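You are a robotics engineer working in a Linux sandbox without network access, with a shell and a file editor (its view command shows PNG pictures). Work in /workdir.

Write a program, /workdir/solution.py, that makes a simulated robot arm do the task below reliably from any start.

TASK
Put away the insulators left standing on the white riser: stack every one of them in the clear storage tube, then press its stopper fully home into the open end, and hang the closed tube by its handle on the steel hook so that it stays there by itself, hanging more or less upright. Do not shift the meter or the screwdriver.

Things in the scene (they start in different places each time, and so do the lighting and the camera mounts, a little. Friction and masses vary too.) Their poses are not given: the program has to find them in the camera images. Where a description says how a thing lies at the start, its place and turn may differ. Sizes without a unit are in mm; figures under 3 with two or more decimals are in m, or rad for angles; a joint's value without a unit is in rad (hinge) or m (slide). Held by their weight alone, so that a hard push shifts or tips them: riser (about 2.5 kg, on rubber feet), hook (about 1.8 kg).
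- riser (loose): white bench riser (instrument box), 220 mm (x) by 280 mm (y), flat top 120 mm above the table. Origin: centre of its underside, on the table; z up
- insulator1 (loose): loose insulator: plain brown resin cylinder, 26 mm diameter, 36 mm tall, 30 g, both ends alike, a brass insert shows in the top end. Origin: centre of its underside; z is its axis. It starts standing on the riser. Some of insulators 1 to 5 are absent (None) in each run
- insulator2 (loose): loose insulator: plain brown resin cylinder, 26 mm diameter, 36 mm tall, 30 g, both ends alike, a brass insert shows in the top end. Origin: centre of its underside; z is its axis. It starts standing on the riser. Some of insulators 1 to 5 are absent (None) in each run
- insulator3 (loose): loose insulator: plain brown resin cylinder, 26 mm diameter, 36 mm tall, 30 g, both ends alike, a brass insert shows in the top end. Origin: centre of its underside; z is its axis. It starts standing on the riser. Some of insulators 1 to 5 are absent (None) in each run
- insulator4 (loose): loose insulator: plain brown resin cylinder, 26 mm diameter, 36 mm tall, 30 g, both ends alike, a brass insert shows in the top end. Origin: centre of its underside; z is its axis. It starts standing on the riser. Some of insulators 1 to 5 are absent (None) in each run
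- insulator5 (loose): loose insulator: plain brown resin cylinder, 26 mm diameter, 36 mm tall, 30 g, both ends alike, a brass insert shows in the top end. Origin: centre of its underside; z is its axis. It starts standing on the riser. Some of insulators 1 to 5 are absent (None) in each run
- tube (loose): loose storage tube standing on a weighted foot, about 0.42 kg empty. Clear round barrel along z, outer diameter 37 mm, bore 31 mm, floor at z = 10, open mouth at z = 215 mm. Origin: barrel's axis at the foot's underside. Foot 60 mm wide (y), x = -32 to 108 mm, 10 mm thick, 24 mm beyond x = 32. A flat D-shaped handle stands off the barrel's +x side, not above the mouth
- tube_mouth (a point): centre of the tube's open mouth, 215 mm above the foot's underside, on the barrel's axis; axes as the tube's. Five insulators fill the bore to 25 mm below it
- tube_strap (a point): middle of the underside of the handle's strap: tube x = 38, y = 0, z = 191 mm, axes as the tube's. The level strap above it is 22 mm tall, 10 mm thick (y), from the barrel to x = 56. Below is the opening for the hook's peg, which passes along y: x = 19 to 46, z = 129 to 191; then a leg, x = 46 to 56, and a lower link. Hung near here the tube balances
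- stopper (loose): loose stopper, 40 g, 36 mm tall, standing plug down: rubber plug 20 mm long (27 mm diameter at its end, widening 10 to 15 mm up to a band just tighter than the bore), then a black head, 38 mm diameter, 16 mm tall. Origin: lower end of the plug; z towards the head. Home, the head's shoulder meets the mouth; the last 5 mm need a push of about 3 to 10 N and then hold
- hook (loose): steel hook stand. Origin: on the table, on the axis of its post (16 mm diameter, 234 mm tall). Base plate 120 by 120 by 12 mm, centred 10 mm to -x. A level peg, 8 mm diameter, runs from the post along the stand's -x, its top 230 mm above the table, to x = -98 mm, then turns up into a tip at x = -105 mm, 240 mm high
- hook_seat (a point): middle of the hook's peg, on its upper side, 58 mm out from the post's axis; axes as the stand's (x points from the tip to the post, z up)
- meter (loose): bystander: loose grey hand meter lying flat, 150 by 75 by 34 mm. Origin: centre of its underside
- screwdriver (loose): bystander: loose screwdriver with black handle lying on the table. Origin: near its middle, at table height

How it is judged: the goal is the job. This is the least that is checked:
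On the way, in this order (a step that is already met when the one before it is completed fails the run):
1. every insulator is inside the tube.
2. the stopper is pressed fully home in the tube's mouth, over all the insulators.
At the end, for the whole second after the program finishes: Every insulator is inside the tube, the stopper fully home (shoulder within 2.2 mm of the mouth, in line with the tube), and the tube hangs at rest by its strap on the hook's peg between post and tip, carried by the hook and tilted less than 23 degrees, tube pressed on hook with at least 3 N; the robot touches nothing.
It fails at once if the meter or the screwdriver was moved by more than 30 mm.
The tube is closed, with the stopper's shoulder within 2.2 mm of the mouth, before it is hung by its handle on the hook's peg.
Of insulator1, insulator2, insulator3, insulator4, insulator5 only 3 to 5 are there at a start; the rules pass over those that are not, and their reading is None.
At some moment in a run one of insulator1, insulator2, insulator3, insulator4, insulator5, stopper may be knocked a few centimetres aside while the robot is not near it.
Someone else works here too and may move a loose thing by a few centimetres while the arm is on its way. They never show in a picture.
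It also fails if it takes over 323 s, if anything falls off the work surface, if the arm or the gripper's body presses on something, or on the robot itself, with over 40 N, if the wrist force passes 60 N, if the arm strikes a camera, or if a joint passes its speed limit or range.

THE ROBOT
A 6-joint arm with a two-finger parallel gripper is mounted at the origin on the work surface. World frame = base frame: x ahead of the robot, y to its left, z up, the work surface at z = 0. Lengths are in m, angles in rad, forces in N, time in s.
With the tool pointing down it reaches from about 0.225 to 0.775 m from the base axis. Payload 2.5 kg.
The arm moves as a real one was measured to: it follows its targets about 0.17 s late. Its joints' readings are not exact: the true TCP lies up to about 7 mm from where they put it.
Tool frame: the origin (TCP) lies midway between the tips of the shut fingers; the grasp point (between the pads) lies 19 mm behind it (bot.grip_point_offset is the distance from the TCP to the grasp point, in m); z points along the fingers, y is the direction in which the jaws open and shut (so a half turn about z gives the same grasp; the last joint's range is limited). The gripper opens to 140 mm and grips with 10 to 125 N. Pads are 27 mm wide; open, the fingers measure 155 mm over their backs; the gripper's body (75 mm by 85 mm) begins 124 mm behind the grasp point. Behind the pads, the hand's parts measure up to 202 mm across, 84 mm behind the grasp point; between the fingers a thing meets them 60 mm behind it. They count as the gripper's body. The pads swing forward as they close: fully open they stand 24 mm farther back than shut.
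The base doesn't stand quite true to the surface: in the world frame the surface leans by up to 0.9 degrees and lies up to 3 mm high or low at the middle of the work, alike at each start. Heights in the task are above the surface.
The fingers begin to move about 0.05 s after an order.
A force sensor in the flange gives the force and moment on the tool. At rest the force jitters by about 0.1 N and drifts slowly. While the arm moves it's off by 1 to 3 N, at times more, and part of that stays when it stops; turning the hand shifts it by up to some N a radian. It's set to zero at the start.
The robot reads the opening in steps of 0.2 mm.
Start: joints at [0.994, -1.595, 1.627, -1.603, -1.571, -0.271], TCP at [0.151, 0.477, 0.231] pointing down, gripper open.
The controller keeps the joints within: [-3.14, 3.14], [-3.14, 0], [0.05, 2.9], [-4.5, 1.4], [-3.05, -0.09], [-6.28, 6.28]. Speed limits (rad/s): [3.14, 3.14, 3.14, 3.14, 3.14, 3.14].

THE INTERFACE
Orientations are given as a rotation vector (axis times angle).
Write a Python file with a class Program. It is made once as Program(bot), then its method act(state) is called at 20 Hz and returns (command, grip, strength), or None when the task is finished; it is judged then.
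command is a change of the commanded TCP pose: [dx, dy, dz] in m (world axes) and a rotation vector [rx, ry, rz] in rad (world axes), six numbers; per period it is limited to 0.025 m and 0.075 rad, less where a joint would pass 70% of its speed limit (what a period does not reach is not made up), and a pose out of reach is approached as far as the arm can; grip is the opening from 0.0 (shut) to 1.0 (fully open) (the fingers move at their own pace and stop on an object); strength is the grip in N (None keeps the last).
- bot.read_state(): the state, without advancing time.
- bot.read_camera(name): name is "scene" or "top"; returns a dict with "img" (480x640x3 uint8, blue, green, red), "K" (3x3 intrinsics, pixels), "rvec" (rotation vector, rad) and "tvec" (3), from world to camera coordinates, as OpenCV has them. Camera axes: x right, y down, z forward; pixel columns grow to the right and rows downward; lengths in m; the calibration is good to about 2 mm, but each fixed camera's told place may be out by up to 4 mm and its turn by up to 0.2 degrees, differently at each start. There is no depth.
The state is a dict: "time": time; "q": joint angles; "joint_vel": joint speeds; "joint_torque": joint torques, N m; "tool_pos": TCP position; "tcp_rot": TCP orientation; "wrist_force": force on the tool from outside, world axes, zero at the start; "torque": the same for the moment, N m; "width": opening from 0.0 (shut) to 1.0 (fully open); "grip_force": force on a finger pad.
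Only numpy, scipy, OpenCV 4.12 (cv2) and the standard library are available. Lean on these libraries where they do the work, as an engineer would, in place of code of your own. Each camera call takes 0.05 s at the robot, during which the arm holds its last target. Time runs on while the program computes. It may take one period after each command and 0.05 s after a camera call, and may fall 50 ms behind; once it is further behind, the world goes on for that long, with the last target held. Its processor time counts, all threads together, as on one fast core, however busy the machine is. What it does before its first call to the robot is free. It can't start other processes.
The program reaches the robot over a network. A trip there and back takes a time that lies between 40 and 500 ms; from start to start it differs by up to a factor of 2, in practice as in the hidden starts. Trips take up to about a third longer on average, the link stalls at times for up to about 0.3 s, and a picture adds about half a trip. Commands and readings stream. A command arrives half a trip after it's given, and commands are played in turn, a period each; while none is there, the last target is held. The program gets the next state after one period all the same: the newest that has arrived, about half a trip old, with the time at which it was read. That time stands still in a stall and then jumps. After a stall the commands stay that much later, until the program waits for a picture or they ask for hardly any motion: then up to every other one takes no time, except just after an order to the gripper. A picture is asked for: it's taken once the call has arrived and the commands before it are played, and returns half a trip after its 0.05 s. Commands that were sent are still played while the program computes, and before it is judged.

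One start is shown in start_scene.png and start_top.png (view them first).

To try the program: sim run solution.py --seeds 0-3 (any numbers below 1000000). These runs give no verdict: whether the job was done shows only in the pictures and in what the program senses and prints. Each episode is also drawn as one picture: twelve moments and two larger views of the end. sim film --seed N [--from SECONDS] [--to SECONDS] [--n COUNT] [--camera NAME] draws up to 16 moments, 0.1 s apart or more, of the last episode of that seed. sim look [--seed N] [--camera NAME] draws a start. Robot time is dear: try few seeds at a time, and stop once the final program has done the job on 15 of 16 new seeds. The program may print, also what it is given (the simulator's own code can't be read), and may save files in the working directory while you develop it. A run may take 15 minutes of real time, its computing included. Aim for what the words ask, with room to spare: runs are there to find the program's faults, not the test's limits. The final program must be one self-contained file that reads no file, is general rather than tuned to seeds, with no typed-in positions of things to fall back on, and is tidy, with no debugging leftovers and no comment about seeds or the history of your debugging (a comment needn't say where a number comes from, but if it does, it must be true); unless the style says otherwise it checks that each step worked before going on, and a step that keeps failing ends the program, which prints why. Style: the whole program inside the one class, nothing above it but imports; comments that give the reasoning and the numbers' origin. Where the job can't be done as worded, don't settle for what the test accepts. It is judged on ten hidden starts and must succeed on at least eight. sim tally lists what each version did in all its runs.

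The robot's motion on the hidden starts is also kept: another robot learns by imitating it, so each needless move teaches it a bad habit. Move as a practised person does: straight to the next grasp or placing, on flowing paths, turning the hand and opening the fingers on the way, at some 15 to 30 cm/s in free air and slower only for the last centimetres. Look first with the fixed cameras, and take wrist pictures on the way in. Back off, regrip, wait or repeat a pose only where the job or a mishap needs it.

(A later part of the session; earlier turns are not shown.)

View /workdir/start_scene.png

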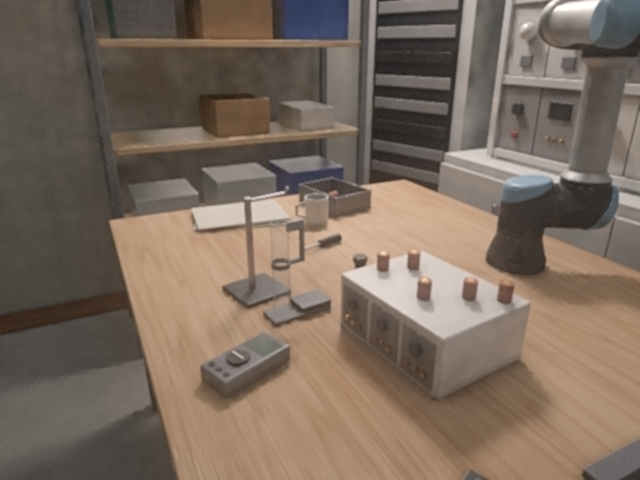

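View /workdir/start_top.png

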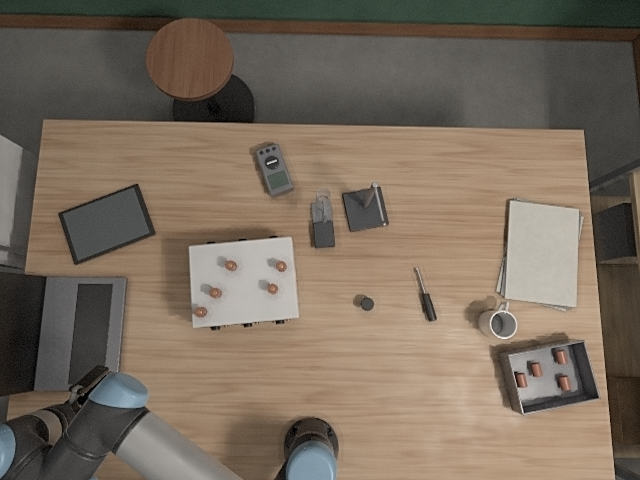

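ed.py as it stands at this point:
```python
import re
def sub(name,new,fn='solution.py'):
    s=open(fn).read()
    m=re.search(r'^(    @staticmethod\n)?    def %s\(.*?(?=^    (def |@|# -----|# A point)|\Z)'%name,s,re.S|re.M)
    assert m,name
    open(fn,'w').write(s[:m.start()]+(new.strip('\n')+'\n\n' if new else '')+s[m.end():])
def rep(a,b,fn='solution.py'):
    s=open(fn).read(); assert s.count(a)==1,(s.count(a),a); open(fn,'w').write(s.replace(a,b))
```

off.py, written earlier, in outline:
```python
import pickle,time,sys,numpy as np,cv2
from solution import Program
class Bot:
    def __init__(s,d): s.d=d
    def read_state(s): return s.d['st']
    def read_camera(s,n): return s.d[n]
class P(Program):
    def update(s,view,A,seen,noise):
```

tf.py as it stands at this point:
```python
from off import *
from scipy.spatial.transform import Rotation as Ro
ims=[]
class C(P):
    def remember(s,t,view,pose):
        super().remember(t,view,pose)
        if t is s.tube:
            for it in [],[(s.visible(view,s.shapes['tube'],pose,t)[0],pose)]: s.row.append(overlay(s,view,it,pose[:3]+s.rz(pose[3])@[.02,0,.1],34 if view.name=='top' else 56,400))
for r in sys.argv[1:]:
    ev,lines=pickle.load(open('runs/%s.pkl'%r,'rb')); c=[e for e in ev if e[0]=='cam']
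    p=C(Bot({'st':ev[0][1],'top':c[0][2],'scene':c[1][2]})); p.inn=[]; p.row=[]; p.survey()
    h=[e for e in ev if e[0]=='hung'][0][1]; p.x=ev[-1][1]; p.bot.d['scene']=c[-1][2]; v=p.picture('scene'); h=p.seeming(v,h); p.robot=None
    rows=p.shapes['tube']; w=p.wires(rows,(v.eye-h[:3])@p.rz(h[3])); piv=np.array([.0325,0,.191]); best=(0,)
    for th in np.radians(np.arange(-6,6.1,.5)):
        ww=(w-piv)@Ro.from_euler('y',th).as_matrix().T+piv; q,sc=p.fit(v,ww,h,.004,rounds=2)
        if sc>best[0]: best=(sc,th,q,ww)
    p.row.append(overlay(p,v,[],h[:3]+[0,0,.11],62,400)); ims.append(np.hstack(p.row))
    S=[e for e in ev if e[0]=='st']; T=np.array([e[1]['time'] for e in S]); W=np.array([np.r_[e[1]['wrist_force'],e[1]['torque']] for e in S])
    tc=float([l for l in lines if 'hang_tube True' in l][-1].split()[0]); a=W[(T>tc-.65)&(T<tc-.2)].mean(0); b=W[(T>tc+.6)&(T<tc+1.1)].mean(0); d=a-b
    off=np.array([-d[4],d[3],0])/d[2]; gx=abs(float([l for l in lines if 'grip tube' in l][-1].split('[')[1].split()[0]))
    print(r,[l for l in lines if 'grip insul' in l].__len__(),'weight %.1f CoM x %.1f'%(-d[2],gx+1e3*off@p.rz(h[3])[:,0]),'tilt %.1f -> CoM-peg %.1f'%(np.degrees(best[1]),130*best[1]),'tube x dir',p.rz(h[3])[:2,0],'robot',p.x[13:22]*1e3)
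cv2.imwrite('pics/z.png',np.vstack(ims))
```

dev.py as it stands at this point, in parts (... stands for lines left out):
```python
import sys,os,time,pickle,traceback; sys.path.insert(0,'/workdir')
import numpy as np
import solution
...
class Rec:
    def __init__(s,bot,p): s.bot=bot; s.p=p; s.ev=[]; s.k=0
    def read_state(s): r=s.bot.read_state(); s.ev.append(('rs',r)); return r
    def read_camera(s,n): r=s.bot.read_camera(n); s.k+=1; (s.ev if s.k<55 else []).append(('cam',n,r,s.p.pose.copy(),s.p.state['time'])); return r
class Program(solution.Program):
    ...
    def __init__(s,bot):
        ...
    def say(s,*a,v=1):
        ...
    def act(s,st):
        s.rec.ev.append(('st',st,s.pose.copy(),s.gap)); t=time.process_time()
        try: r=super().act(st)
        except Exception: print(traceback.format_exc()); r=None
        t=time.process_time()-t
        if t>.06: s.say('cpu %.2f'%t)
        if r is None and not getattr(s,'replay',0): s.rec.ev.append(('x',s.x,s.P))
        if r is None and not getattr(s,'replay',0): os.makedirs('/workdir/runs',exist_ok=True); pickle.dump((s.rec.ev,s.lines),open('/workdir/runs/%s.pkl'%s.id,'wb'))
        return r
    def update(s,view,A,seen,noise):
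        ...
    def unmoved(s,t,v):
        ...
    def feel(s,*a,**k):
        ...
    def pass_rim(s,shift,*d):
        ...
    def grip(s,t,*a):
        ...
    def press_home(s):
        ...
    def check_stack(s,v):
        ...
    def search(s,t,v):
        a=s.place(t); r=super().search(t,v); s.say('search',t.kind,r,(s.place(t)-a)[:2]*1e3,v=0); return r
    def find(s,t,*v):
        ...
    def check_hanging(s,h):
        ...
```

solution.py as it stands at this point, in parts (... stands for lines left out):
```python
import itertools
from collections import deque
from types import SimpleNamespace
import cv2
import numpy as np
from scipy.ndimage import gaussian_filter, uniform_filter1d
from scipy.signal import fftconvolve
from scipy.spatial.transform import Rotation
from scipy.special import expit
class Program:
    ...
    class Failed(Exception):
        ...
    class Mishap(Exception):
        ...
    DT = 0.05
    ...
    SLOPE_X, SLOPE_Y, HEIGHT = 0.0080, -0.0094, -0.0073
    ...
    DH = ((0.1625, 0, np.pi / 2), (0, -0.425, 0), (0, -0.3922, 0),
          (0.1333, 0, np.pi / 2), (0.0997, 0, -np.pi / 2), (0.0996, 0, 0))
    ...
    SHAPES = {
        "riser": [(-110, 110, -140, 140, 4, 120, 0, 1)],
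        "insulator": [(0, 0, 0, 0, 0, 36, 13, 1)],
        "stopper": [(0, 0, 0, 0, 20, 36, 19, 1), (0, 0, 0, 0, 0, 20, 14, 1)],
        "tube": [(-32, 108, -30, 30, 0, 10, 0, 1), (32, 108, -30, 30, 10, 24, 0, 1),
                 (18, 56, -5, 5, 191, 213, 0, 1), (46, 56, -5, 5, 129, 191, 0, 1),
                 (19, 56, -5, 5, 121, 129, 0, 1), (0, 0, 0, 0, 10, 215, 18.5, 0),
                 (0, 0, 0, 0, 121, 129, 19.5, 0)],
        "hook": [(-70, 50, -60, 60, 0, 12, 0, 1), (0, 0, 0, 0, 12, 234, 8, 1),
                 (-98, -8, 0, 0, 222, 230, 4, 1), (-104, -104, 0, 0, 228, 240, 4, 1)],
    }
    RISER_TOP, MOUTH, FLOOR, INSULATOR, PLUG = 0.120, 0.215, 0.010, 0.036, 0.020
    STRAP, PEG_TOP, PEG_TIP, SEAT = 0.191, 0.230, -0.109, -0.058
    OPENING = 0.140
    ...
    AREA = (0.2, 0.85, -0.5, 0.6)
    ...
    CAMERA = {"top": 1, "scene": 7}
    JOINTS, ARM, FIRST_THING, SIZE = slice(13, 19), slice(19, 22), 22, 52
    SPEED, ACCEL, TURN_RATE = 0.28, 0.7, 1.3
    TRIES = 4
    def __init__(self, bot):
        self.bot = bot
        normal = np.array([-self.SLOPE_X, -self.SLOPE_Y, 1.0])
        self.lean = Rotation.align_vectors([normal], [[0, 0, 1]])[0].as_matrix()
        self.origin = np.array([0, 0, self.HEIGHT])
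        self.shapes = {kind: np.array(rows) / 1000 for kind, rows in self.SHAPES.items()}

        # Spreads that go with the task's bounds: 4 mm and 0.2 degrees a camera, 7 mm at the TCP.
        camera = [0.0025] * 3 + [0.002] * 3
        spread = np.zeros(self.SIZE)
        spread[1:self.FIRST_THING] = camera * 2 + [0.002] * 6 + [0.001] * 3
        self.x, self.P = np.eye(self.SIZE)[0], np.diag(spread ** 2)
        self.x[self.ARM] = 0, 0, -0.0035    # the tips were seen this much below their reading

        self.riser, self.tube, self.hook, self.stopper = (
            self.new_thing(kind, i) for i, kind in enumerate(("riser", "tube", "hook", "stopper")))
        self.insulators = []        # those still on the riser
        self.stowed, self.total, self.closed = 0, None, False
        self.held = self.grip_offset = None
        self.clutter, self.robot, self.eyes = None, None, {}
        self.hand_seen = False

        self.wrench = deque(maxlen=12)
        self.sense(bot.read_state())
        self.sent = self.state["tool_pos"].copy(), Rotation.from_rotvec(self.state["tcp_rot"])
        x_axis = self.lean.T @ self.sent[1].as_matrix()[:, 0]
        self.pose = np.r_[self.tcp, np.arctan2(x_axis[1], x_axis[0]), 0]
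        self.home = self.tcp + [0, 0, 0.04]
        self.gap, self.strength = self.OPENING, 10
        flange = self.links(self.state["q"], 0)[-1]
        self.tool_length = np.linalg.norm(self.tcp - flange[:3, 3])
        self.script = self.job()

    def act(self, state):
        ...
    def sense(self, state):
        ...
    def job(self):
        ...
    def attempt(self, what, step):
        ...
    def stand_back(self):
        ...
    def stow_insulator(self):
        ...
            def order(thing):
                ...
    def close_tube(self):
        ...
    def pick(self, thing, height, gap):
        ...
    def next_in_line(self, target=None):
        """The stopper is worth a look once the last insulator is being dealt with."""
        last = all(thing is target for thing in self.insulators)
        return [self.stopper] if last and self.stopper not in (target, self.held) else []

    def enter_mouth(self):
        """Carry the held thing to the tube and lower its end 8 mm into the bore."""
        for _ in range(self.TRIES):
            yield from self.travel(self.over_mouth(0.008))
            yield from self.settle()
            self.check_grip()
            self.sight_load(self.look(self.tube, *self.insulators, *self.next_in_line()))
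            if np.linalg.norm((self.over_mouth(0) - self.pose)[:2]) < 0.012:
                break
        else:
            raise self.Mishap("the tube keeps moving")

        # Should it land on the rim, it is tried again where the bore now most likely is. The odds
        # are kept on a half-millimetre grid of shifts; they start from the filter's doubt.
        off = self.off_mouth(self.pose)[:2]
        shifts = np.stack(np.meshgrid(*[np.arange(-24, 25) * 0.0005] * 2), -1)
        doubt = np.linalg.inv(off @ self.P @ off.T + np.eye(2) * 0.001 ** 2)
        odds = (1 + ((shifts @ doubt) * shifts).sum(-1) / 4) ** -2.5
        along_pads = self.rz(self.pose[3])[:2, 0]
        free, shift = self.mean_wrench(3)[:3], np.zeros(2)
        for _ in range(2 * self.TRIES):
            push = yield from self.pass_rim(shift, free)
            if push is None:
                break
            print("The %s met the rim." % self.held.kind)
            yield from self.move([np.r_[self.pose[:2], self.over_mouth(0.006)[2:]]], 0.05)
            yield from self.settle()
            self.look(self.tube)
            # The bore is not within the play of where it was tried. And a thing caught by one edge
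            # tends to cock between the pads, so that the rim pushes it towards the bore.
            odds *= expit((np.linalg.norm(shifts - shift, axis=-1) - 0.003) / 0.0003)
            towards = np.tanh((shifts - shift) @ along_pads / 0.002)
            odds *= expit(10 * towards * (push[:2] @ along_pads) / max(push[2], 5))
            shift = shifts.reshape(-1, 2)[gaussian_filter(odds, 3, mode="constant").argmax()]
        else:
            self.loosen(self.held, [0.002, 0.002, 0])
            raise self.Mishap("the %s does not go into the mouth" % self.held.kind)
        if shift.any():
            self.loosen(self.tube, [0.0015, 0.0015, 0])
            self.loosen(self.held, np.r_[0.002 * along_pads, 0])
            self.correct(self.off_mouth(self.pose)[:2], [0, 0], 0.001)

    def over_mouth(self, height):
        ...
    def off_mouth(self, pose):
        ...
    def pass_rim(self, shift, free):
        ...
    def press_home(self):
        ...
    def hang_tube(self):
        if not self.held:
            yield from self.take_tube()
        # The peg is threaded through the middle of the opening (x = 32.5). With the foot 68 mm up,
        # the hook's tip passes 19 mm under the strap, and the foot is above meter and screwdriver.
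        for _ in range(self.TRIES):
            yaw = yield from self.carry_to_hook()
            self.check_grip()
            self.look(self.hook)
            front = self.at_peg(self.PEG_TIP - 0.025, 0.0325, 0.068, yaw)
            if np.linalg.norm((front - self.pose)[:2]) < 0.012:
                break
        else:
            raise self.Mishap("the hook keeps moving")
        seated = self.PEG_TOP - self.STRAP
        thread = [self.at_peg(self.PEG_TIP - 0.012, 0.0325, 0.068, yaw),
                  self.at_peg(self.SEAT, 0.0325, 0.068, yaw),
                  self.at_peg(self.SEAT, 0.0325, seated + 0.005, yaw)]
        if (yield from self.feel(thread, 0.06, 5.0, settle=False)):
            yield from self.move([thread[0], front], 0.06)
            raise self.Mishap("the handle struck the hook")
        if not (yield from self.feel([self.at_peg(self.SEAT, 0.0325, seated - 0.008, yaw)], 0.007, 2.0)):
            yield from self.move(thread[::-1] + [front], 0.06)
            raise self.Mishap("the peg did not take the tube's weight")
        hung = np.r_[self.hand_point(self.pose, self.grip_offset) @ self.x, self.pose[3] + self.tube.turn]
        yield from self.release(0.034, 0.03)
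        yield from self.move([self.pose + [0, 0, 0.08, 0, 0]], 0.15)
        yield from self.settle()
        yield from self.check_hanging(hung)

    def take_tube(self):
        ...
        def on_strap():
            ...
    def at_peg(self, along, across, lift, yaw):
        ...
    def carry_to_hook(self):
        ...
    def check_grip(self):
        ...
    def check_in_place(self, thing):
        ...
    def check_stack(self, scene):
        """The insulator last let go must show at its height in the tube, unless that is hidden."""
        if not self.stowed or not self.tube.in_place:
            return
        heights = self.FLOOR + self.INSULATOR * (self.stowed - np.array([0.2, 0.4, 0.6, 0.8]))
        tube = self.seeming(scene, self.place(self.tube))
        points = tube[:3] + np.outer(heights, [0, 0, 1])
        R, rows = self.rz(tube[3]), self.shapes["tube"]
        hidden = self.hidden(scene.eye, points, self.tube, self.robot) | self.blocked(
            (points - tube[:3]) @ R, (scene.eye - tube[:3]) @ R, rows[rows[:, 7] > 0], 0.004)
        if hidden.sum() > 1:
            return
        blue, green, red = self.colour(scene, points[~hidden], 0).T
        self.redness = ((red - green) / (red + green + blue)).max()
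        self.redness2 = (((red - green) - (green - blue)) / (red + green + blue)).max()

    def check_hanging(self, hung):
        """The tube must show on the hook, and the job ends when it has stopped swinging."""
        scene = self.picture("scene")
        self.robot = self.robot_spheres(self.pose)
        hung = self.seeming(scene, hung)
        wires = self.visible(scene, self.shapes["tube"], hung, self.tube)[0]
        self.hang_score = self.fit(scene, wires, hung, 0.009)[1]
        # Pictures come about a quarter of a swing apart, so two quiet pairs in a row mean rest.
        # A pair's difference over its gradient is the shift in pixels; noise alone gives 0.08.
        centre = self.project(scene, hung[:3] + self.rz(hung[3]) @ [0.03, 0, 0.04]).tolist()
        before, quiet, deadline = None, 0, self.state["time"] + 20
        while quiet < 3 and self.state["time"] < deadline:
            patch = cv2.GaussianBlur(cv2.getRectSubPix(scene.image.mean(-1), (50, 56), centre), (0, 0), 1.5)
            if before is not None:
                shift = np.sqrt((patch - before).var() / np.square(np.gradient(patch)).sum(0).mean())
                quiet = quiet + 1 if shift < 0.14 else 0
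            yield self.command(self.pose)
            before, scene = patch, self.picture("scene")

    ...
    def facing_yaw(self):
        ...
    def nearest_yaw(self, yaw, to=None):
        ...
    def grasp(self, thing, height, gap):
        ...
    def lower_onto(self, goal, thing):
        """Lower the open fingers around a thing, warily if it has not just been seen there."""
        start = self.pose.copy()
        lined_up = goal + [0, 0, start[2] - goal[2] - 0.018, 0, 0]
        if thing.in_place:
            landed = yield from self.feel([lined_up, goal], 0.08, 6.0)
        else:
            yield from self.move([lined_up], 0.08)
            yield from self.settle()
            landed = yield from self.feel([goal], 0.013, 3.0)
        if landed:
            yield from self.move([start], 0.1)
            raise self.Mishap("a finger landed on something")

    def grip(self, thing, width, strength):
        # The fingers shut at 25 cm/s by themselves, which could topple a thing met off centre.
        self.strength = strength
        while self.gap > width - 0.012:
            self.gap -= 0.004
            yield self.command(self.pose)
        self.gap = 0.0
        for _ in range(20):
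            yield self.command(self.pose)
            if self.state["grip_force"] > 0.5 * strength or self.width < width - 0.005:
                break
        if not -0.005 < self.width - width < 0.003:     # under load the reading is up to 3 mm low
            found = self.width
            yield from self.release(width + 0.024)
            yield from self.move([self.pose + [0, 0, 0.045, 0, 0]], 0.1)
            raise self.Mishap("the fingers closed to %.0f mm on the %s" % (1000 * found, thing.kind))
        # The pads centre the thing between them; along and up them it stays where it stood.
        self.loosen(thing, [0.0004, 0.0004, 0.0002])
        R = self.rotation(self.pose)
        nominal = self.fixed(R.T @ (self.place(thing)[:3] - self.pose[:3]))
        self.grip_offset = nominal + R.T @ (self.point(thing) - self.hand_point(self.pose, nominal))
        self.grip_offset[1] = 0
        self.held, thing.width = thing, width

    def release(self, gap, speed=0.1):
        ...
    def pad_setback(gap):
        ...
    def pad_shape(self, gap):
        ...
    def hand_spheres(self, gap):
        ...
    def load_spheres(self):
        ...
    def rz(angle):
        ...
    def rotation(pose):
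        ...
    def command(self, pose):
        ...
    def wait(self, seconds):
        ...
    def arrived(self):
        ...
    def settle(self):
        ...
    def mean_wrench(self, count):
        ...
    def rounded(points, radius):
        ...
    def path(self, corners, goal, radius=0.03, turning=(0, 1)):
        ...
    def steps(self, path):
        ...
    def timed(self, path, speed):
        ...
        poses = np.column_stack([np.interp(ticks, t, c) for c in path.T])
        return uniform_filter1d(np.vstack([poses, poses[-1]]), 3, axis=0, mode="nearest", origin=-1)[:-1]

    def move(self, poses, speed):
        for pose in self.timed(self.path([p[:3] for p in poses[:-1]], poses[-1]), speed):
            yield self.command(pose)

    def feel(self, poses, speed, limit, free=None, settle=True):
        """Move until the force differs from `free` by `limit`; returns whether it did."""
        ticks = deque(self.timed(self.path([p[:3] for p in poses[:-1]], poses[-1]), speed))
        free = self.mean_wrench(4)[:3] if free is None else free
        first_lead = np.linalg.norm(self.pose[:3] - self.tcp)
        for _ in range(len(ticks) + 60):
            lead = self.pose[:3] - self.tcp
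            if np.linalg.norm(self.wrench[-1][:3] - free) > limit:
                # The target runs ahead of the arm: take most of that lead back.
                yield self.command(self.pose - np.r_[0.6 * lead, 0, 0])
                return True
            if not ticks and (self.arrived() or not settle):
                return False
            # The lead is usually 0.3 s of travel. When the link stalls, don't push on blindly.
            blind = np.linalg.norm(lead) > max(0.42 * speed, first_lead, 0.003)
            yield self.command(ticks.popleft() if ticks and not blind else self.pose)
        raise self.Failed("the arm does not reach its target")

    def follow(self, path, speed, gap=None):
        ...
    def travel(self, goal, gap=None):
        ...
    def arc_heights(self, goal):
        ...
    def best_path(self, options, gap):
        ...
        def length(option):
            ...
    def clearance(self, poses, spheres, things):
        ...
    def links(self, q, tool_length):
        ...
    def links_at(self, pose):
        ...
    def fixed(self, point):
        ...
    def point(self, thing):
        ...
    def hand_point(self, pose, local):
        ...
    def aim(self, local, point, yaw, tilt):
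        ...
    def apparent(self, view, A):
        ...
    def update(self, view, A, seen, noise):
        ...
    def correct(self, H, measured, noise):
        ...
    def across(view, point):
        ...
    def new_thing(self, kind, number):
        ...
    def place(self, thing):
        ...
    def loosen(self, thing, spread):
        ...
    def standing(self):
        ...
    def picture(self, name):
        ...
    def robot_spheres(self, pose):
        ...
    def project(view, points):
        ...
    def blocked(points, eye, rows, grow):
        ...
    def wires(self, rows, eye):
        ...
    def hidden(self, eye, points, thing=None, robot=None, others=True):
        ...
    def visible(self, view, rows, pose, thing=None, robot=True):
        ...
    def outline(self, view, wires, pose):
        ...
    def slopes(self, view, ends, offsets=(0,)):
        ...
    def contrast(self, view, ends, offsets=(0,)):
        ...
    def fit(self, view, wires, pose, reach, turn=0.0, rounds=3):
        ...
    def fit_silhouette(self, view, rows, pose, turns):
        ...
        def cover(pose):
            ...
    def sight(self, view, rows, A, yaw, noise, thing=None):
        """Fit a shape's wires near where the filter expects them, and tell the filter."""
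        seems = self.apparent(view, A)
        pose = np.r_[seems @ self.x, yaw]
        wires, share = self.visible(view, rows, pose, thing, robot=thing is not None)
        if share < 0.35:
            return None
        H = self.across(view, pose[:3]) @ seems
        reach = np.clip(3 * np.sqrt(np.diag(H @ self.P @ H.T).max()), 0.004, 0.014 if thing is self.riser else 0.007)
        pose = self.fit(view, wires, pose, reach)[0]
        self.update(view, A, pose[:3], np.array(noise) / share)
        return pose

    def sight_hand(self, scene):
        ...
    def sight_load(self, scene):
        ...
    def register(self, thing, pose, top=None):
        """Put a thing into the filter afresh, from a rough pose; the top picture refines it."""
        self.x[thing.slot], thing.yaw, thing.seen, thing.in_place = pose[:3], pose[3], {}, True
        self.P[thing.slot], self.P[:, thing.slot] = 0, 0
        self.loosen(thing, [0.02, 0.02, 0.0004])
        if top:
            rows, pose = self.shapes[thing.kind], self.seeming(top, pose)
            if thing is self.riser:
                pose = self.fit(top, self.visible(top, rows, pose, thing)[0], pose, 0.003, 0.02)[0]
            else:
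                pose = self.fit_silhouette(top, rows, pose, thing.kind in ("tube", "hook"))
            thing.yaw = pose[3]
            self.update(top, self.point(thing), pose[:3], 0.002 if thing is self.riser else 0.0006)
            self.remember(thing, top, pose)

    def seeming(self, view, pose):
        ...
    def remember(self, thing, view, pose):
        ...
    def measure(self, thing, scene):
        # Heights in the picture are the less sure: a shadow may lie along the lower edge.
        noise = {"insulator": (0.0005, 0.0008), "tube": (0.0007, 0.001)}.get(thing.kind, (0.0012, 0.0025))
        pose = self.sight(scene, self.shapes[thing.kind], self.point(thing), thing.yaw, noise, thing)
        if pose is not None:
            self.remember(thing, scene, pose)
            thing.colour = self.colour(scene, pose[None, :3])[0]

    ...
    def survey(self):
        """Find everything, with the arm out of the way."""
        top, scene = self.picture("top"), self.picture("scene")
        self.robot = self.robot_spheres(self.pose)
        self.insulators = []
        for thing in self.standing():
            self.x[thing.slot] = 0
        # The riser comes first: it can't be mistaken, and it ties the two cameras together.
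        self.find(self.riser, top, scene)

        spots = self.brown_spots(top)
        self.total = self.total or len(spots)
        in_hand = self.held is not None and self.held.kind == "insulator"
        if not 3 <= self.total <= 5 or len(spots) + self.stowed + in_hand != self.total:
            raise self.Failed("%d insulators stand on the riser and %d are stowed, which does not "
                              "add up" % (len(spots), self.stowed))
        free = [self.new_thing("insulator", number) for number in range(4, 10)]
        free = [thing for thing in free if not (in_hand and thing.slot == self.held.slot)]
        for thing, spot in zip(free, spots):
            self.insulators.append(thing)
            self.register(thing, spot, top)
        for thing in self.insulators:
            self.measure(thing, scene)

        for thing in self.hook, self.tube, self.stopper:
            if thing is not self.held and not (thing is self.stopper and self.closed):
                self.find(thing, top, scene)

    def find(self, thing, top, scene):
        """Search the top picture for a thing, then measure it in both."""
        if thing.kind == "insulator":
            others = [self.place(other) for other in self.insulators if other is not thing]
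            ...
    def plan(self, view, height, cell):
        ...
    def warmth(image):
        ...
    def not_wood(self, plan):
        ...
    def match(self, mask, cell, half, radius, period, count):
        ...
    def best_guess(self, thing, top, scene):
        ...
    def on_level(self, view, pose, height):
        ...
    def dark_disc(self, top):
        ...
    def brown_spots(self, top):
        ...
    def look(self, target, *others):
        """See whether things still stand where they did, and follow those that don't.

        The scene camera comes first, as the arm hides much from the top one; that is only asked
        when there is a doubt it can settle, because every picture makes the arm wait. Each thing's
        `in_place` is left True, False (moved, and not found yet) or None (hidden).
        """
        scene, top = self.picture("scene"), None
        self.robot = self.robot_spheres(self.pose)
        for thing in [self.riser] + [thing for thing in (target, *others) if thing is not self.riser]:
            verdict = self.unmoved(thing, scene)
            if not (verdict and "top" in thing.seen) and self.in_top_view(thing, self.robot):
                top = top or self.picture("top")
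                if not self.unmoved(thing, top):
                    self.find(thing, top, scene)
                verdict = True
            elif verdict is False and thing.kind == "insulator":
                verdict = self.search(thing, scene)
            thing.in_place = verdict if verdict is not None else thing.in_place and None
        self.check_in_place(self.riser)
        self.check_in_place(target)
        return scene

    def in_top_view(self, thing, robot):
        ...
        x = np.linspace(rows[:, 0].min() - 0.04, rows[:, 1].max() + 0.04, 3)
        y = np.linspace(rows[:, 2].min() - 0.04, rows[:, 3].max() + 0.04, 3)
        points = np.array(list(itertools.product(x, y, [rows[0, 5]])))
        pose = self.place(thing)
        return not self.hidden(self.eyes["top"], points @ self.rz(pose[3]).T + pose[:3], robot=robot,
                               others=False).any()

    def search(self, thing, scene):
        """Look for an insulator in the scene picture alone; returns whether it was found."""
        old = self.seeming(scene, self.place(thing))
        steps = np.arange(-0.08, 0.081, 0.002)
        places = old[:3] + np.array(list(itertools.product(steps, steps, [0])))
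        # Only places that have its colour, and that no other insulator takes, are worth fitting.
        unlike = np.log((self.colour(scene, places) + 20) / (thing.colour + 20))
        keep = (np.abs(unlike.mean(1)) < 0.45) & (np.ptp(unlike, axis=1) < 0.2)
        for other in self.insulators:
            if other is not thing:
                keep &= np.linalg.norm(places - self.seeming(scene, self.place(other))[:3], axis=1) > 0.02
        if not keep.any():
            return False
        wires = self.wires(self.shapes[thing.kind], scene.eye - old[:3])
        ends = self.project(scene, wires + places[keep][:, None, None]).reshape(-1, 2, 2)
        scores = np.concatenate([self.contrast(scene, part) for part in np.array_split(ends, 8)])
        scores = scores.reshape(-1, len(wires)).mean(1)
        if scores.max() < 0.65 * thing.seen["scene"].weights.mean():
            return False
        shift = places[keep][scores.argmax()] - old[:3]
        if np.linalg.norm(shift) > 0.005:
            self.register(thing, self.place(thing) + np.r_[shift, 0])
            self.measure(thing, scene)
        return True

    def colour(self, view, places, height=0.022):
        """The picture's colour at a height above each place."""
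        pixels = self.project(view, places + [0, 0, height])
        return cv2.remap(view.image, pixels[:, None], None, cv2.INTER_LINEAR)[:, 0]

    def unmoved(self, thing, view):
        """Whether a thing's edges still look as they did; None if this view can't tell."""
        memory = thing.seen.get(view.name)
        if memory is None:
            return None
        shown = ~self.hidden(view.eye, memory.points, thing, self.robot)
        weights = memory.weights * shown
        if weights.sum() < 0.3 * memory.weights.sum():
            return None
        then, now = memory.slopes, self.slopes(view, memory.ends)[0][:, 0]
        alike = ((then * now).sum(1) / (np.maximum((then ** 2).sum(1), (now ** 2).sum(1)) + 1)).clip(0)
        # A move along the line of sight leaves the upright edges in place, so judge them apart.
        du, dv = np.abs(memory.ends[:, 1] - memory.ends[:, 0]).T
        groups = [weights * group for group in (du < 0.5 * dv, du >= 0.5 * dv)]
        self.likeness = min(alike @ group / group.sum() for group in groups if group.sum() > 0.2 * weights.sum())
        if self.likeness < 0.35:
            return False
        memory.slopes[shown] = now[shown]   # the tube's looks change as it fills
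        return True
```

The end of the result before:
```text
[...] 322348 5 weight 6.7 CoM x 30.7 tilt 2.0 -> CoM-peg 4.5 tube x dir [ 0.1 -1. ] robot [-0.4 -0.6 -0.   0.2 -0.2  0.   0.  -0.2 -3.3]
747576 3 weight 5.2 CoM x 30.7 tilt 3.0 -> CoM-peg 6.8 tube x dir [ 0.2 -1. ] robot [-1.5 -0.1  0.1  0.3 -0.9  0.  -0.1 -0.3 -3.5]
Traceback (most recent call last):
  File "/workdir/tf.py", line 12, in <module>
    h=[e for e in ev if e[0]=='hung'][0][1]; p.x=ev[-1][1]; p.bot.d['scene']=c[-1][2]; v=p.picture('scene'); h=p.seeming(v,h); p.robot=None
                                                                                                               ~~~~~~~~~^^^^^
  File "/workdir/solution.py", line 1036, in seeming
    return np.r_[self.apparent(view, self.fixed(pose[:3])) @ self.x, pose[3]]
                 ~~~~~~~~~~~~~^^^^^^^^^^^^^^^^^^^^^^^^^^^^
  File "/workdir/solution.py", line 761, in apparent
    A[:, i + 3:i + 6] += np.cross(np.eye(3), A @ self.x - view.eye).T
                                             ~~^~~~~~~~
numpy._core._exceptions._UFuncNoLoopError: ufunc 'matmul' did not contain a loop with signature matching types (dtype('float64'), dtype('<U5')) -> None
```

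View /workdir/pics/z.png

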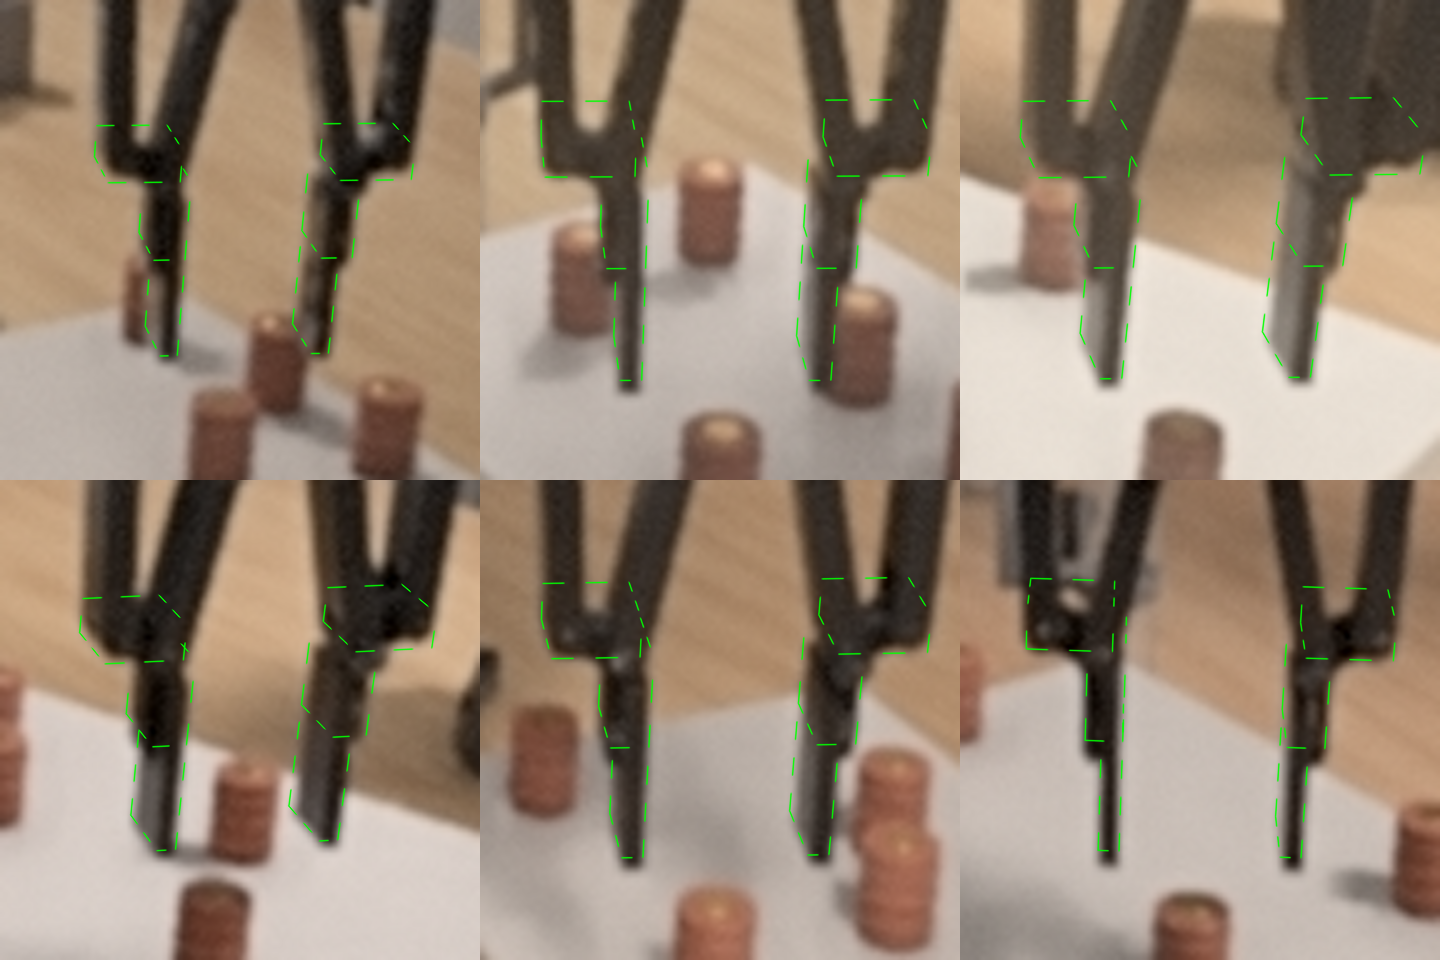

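```bash
cd /workdir; sed -i "s/p.x=ev\[-1\]\[1\];/p.x=ev[-1][1] if ev[-1][0]=='x' else p.x;/" tf.py; python3 tf.py 326894 235581 527933 103475 307064; python3 tf.py 944085 693959 322348 747576 >/dev/null
```

View /workdir/pics/z.png

```text
326894 5 weight 8.0 CoM x -5.8 tilt 3.0 -> CoM-peg 6.8 tube x dir [ 0.1 -1. ] robot [ 0.   0.   0.   0.   0.   0.   0.   0.  -3.5]
235581 5 weight 5.9 CoM x 29.1 tilt 2.5 -> CoM-peg 5.7 tube x dir [-0.2 -1. ] robot [ 0.   0.   0.   0.   0.   0.   0.   0.  -3.5]
527933 5 weight 6.0 CoM x 39.9 tilt 1.0 -> CoM-peg 2.3 tube x dir [-0.2  1. ] robot [ 0.   0.   0.   0.   0.   0.   0.   0.  -3.5]
103475 5 weight 6.0 CoM x 40.5 tilt 1.5 -> CoM-peg 3.4 tube x dir [-0.2  1. ] robot [ 0.   0.   0.   0.   0.   0.   0.   0.  -3.5]
307064 4 weight 5.1 CoM x 41.7 tilt 0.5 -> CoM-peg 1.1 tube x dir [0.2 1. ] robot [ 0.   0.   0.   0.   0.   0.   0.   0.  -3.5]
```

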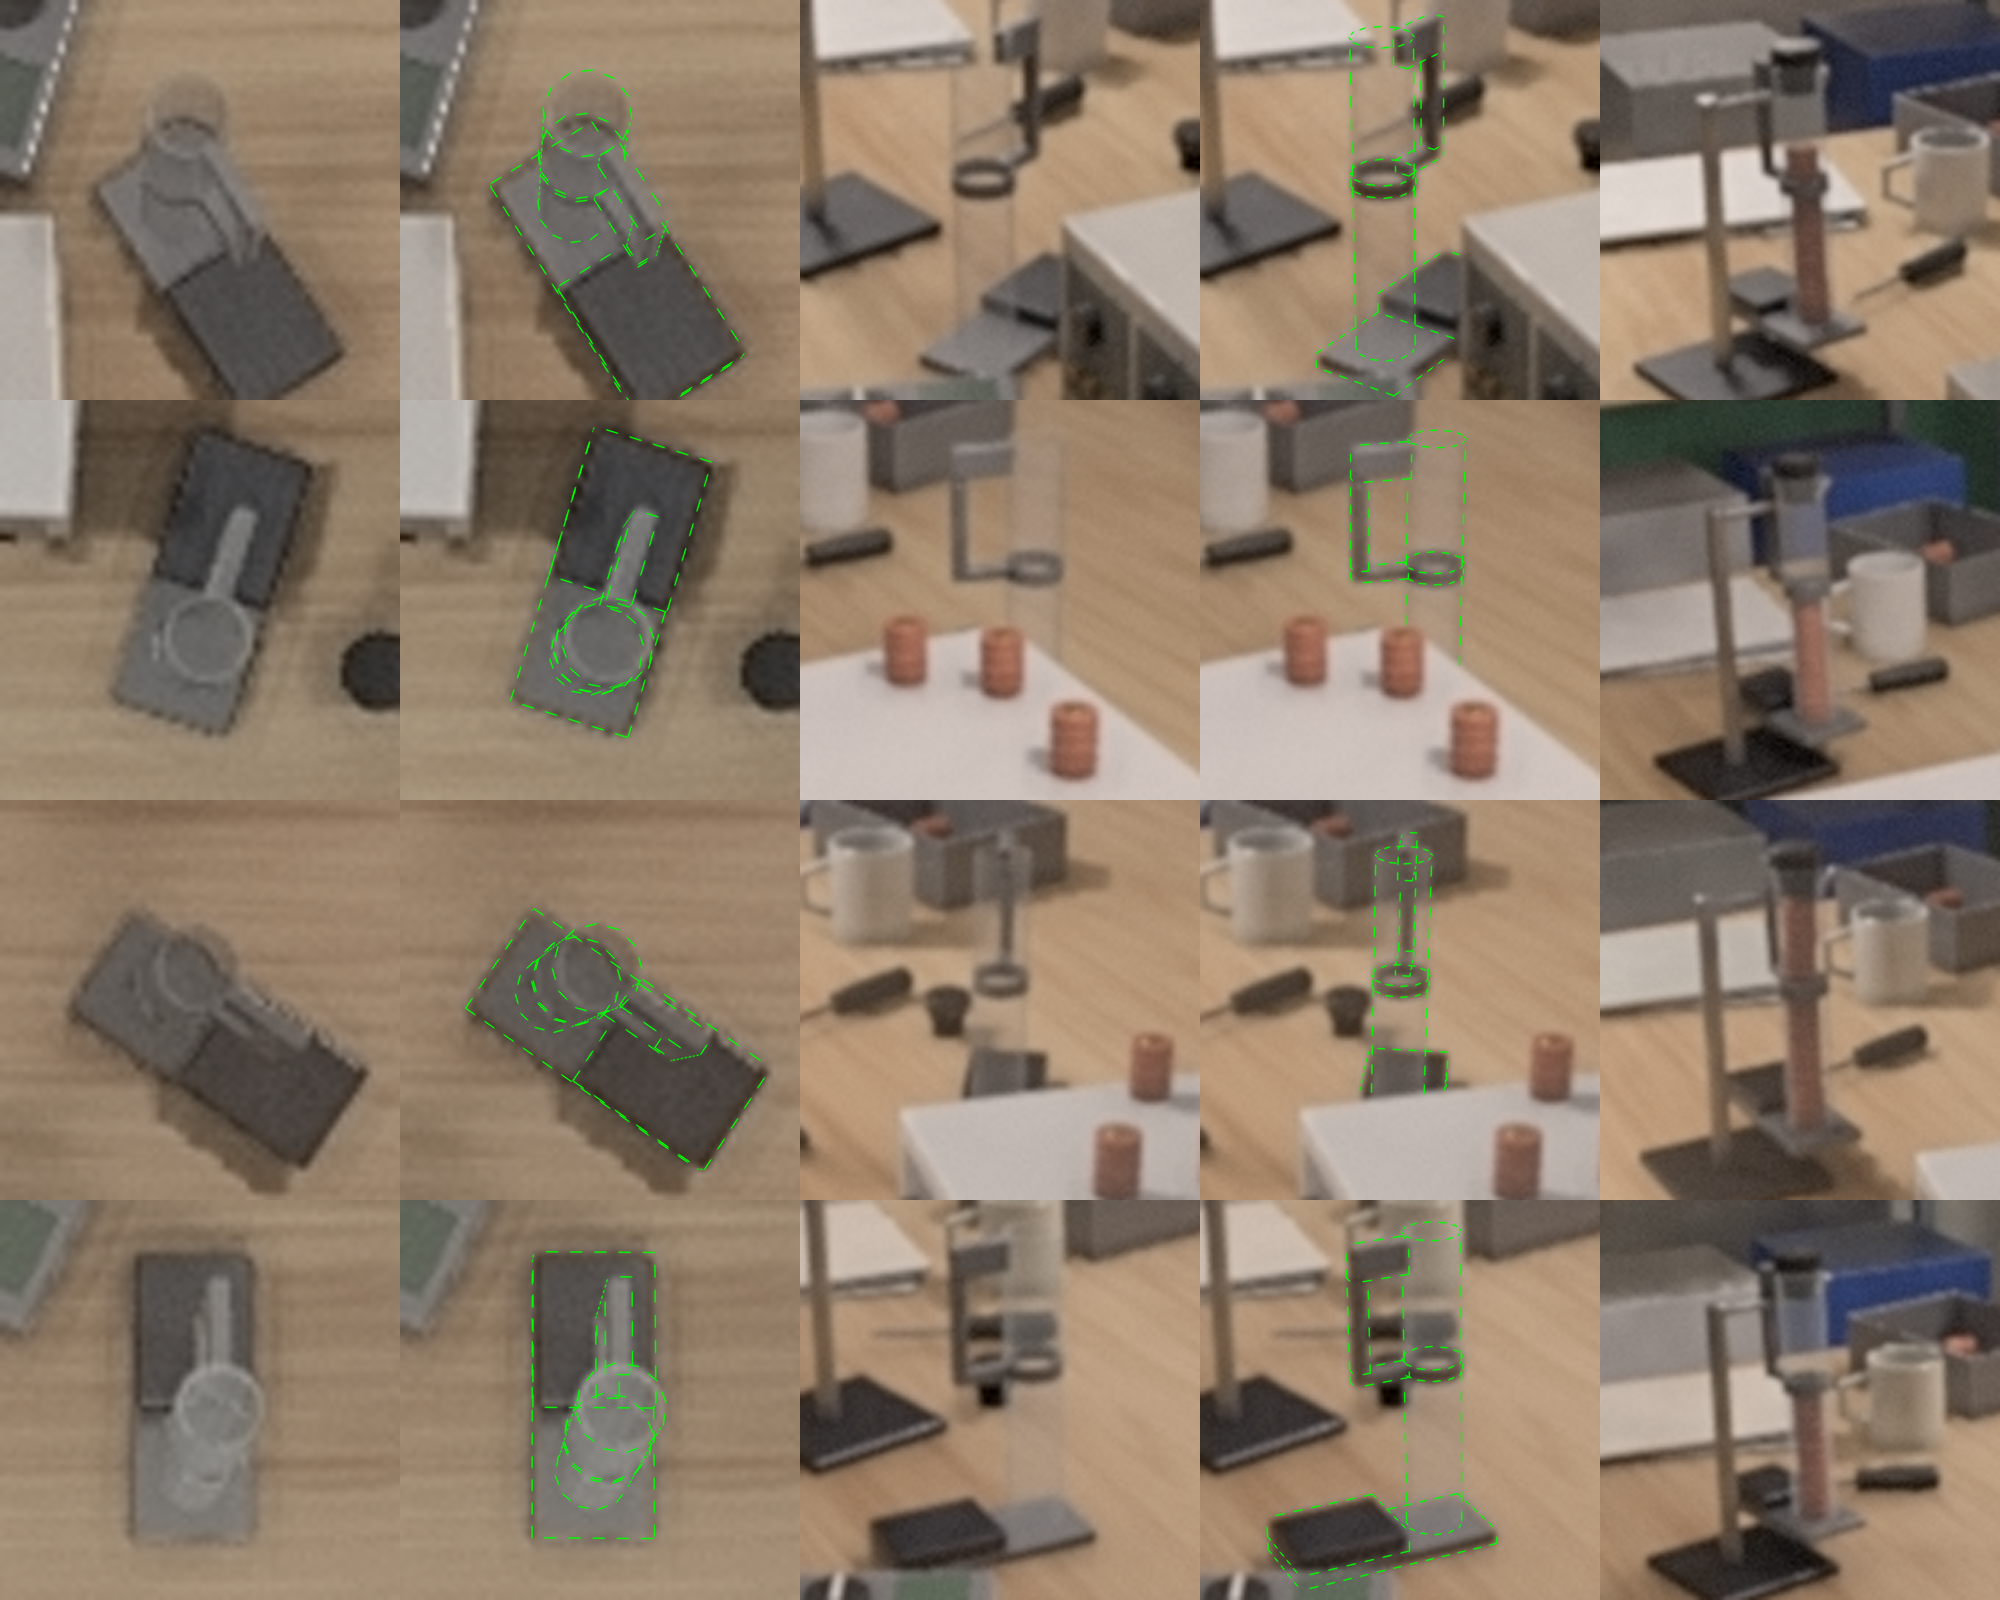

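```bash
cd /workdir; cat > e12.py <<'E'
from ed import *
sub('search','''
    def search(self, thing, scene):
        """Follow a thing that was slid aside, by the scene picture alone; returns whether it could."""
        memory, place = thing.seen["scene"], self.place(thing)[:3]
        best = np.argsort(-memory.weights)[:40]
        origin = self.project(scene, memory.points)
        others = [self.place(other)[:3] for other in self.insulators if other is not thing]

        def moved(shifts, wires):
            offsets = self.project(scene, memory.points[wires] + shifts[:, None]) - origin[wires]
            return memory.ends[wires] + offsets[:, :, None]

        shift = np.zeros(3)
        for reach, step, wires in (0.072, 0.004, best), (0.004, 0.0005, slice(None)):
            steps = np.arange(-reach, reach + step / 2, step)
            shifts = shift + np.array(list(itertools.product(steps, steps, [0])))
            for other in others:
                shifts = shifts[np.linalg.norm(place + shifts - other, axis=1) > 0.02]
            ends = moved(shifts, wires)
            now = np.concatenate([self.slopes(scene, part.reshape(-1, 2, 2))[0]
                                  for part in np.array_split(ends, 4)]).reshape(len(shifts), -1, 3)
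            scores = np.average(self.alike(memory.slopes[wires], now), 1, memory.weights[wires])
            shift = shifts[scores.argmax()]
        self.search_score = scores.max()
        if scores.max() < 0.5:
            return False
        # Good to about 0.6 mm in the picture, which is some 2 mm along the line of sight.
        self.x[thing.slot] += shift
        spread = 0.0006 * np.linalg.pinv(self.across(scene, place) * [1, 1, 0])
        self.P[thing.slot, thing.slot] += spread @ spread.T
        memory.ends, memory.slopes = ends[scores.argmax()], now[scores.argmax()]
        memory.points += shift
        thing.seen = {"scene": memory}
        return True

    @staticmethod
    def alike(then, now):
        """From 0 to 1: how well two colour slopes agree in sign, hue and size."""
        return ((then * now).sum(-1) / (np.maximum((then ** 2).sum(-1), (now ** 2).sum(-1)) + 1)).clip(0)
''')
sub('colour','')
rep("""            thing.colour = self.colour(scene, pose[None, :3])[0]
""","")
rep("""        blue, green, red = self.colour(scene, points[~hidden], 0).T
        self.redness = ((red - green) / (red + green + blue)).max()
        self.redness2 = (((red - green) - (green - blue)) / (red + green + blue)).max()
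""","""        columns, rows = np.round(self.project(scene, points[~hidden])).astype(int).T
        blue, green, red = scene.image[rows, columns].T
        # Through the barrel the resin gives 0.05 to 0.09 here, and the table's wood 0.01 to 0.02.
        self.redness2 = ((red - 2 * green + blue) / (red + green + blue)).max()
        self.redness = 1
""")
rep("""        then, now = memory.slopes, self.slopes(view, memory.ends)[0][:, 0]
        alike = ((then * now).sum(1) / (np.maximum((then ** 2).sum(1), (now ** 2).sum(1)) + 1)).clip(0)
        # A move along the line of sight leaves the upright edges in place, so judge them apart.
""","""        now = self.slopes(view, memory.ends)[0][:, 0]
        alike = self.alike(memory.slopes, now)
        # A move along the line of sight leaves a slim thing's upright edges in place, so they are
        # judged apart from the others.
""")
rep("""        groups = [weights * group for group in (du < 0.5 * dv, du >= 0.5 * dv)]
""","""        upright = (du < 0.5 * dv) & (thing is not self.riser)
        groups = weights * upright, weights * ~upright
""")
rep('verdict is False and thing.kind == "insulator":','verdict is False and thing.kind in ("insulator", "tube"):')
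rep('''        noise = {"insulator": (0.0005, 0.0008), "tube": (0.0007, 0.001)}''','''        noise = {"insulator": (0.0005, 0.0008), "tube": (0.0005, 0.0012)}''')
rep("np.array(noise) / share)","np.array(noise) / np.sqrt(share))")
rep("0.002 if thing is self.riser else 0.0006)",'{"riser": 0.002, "insulator": 0.0005}.get(thing.kind, 0.0009))')
rep("""        self.insulators = []
        for thing in self.standing():
            self.x[thing.slot] = 0
        # The riser comes first: it can't be mistaken, and it ties the two cameras together.
        self.find(self.riser, top, scene)
""","""        self.insulators = []
        wanted = [thing for thing in (self.riser, self.hook, self.tube, self.stopper)
                  if self.stands(thing) and (thing.in_place is False or not self.unmoved(thing, top))]
        for thing in wanted:
            thing.seen = {}
        # The riser comes first: it can't be mistaken, and it ties the two cameras together.
        if self.riser in wanted:
            self.find(self.riser, top, scene)
""")
rep("""        for thing in self.hook, self.tube, self.stopper:
            if thing is not self.held and not (thing is self.stopper and self.closed):
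""","""        for thing in wanted:
            if thing is not self.riser:
""")
sub('standing','''
    def stands(self, thing):
        return thing is not self.held and not (thing is self.stopper and self.closed)

    def standing(self):
        """The things found so far that stand about, neither in the hand nor in the tube."""
        things = [self.riser, self.tube, self.hook, self.stopper, *self.insulators]
        return [thing for thing in things if self.stands(thing) and thing.seen]
''')
rep("""            self.loosen(self.held, [0.002, 0.002, 0])
""","""            self.loosen(self.held, [0.002, 0.002, 0])
            self.tube.in_place = False
""")
rep("""        if landed:
""","""        if landed:
            thing.in_place = False
""")
rep("""            found = self.width
""","""            found, thing.in_place = self.width, False
""")
rep('''        """The stopper is worth a look once''','''        """Stopper and hook are worth a look once''')
rep("return [self.stopper] if last and self.stopper not in (target, self.held) else []","return [self.stopper, self.hook] if last and self.stopper not in (target, self.held) else []")
s=open('solution.py').read()
a=s.index("        seated = self.PEG_TOP - self.STRAP"); b=s.index("        hung = np.r_")
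s=s[:a]+'''        # It is set down with its centre of mass plumb below the peg, so that it hardly swings. That
        # centre is about 130 mm below the strap, near x = 38, and each insulator draws it inwards.
        uphill = self.rz(yaw + self.tube.turn)[:2, 0] @ [self.SLOPE_X, self.SLOPE_Y]
        balance = 0.038 - 0.001 * (self.stowed - 3) + 0.13 * uphill
        seated = self.PEG_TOP - self.STRAP
        thread = [self.at_peg(self.PEG_TIP - 0.012, 0.0325, 0.068, yaw),
                  self.at_peg(self.SEAT, 0.0325, 0.068, yaw),
                  self.at_peg(self.SEAT, balance, seated + 0.004, yaw)]
        struck = yield from self.feel(thread, 0.07, 6.0)
        if struck or not (yield from self.feel([thread[-1] - [0, 0, 0.011, 0, 0]], 0.007, 2.5)):
            self.hook.in_place = False
            yield from self.move(thread[1::-1] + [front], 0.06)
            raise self.Mishap("the handle %s" % ("struck the hook" if struck else "missed the peg"))
'''+s[b:]
open('solution.py','w').write(s)
rep("def feel(self, poses, speed, limit, free=None, settle=True):","def feel(self, poses, speed, limit, free=None):")
rep("if not ticks and (self.arrived() or not settle):","if not ticks and self.arrived():")
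rep('self.state["time"] + 20','self.state["time"] + 30')
rep("s.say('search',t.kind,r,","s.say('search',t.kind,r,'%.2f'%s.search_score,","dev.py")
E
python3 e12.py; cat > ts.py <<'E'
from off import *
for r,t in(('235581',23),('747576',7.4),('747576',10),('806392',42),('806392',61)):
    ev,lines=pickle.load(open('runs/%s.pkl'%r,'rb')); c=[e for e in ev if e[0]=='cam']
    p=P(Bot({'st':ev[0][1],'top':c[0][2],'scene':c[1][2]})); p.inn=[]; p.survey(); a=p.place(p.tube)
    e=[e for e in c if e[1]=='scene' and e[4]>t][0]; p.bot.d['scene']=e[2]; v=p.picture('scene'); t0=time.process_time(); ok=p.search(p.tube,v); b=p.place(p.tube); t0=time.process_time()-t0
    e=[e for e in c if e[1]=='top' and e[4]>t][0]; p.bot.d['top']=e[2]; p.find(p.tube,p.picture('top'),v)
    print(r,ok,round(p.search_score,2),round(t0,2),(b-a)[:2]*1e3,(p.place(p.tube)-a)[:2]*1e3)
E
python3 ts.py; python3 off.py | cut -c1-50 | head -8
```

View /workdir/pics/film_37_33.png

```text
235581 True 0.84 0.08 [ 0.  17.5] [ 0.2 18.5]
747576 True 0.74 0.11 [  3.5 -22. ] [  3.5 -21.8]
747576 True 0.74 0.12 [  3.5 -22. ] [  3.4 -21.8]
806392 True 0.81 0.12 [-1.  -5.5] [-0.6 -7.1]
806392 True 0.76 0.11 [ -5.5 -13.5] [ -5.1 -14. ]
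0 1.34 5 5 [-0.6, -0.5] [ 524.1 -129.7] [-5.6 -0.8
1 1.36 5 5 [-0.1, 0.5] [ 509.6 -231.8] [ 5.4 -6.4]
2 1.44 5 5 [0.3, -0.9] [ 470.4 -163.8] [0.6 0.8] [
3 1.18 5 5 [-0.6, 0.4] [ 447.7 -321.7] [2.9 1.2] [
4 0.96 5 5 [-0.5, 0.1] [ 427.1 -134.8] [-1.   0.6]
5 0.93 5 5 [-1.2, 0.5] [ 458.9 -167.5] [-3.7 -0.8]
6 0.96 4 4 [1.1, 0.3] [ 445.4 -326.4] [ 2.3 -0.6] 
7 0.86 3 3 [-1.3, -0.9] [ 425.9 -240.4] [-3.3  1.6
```

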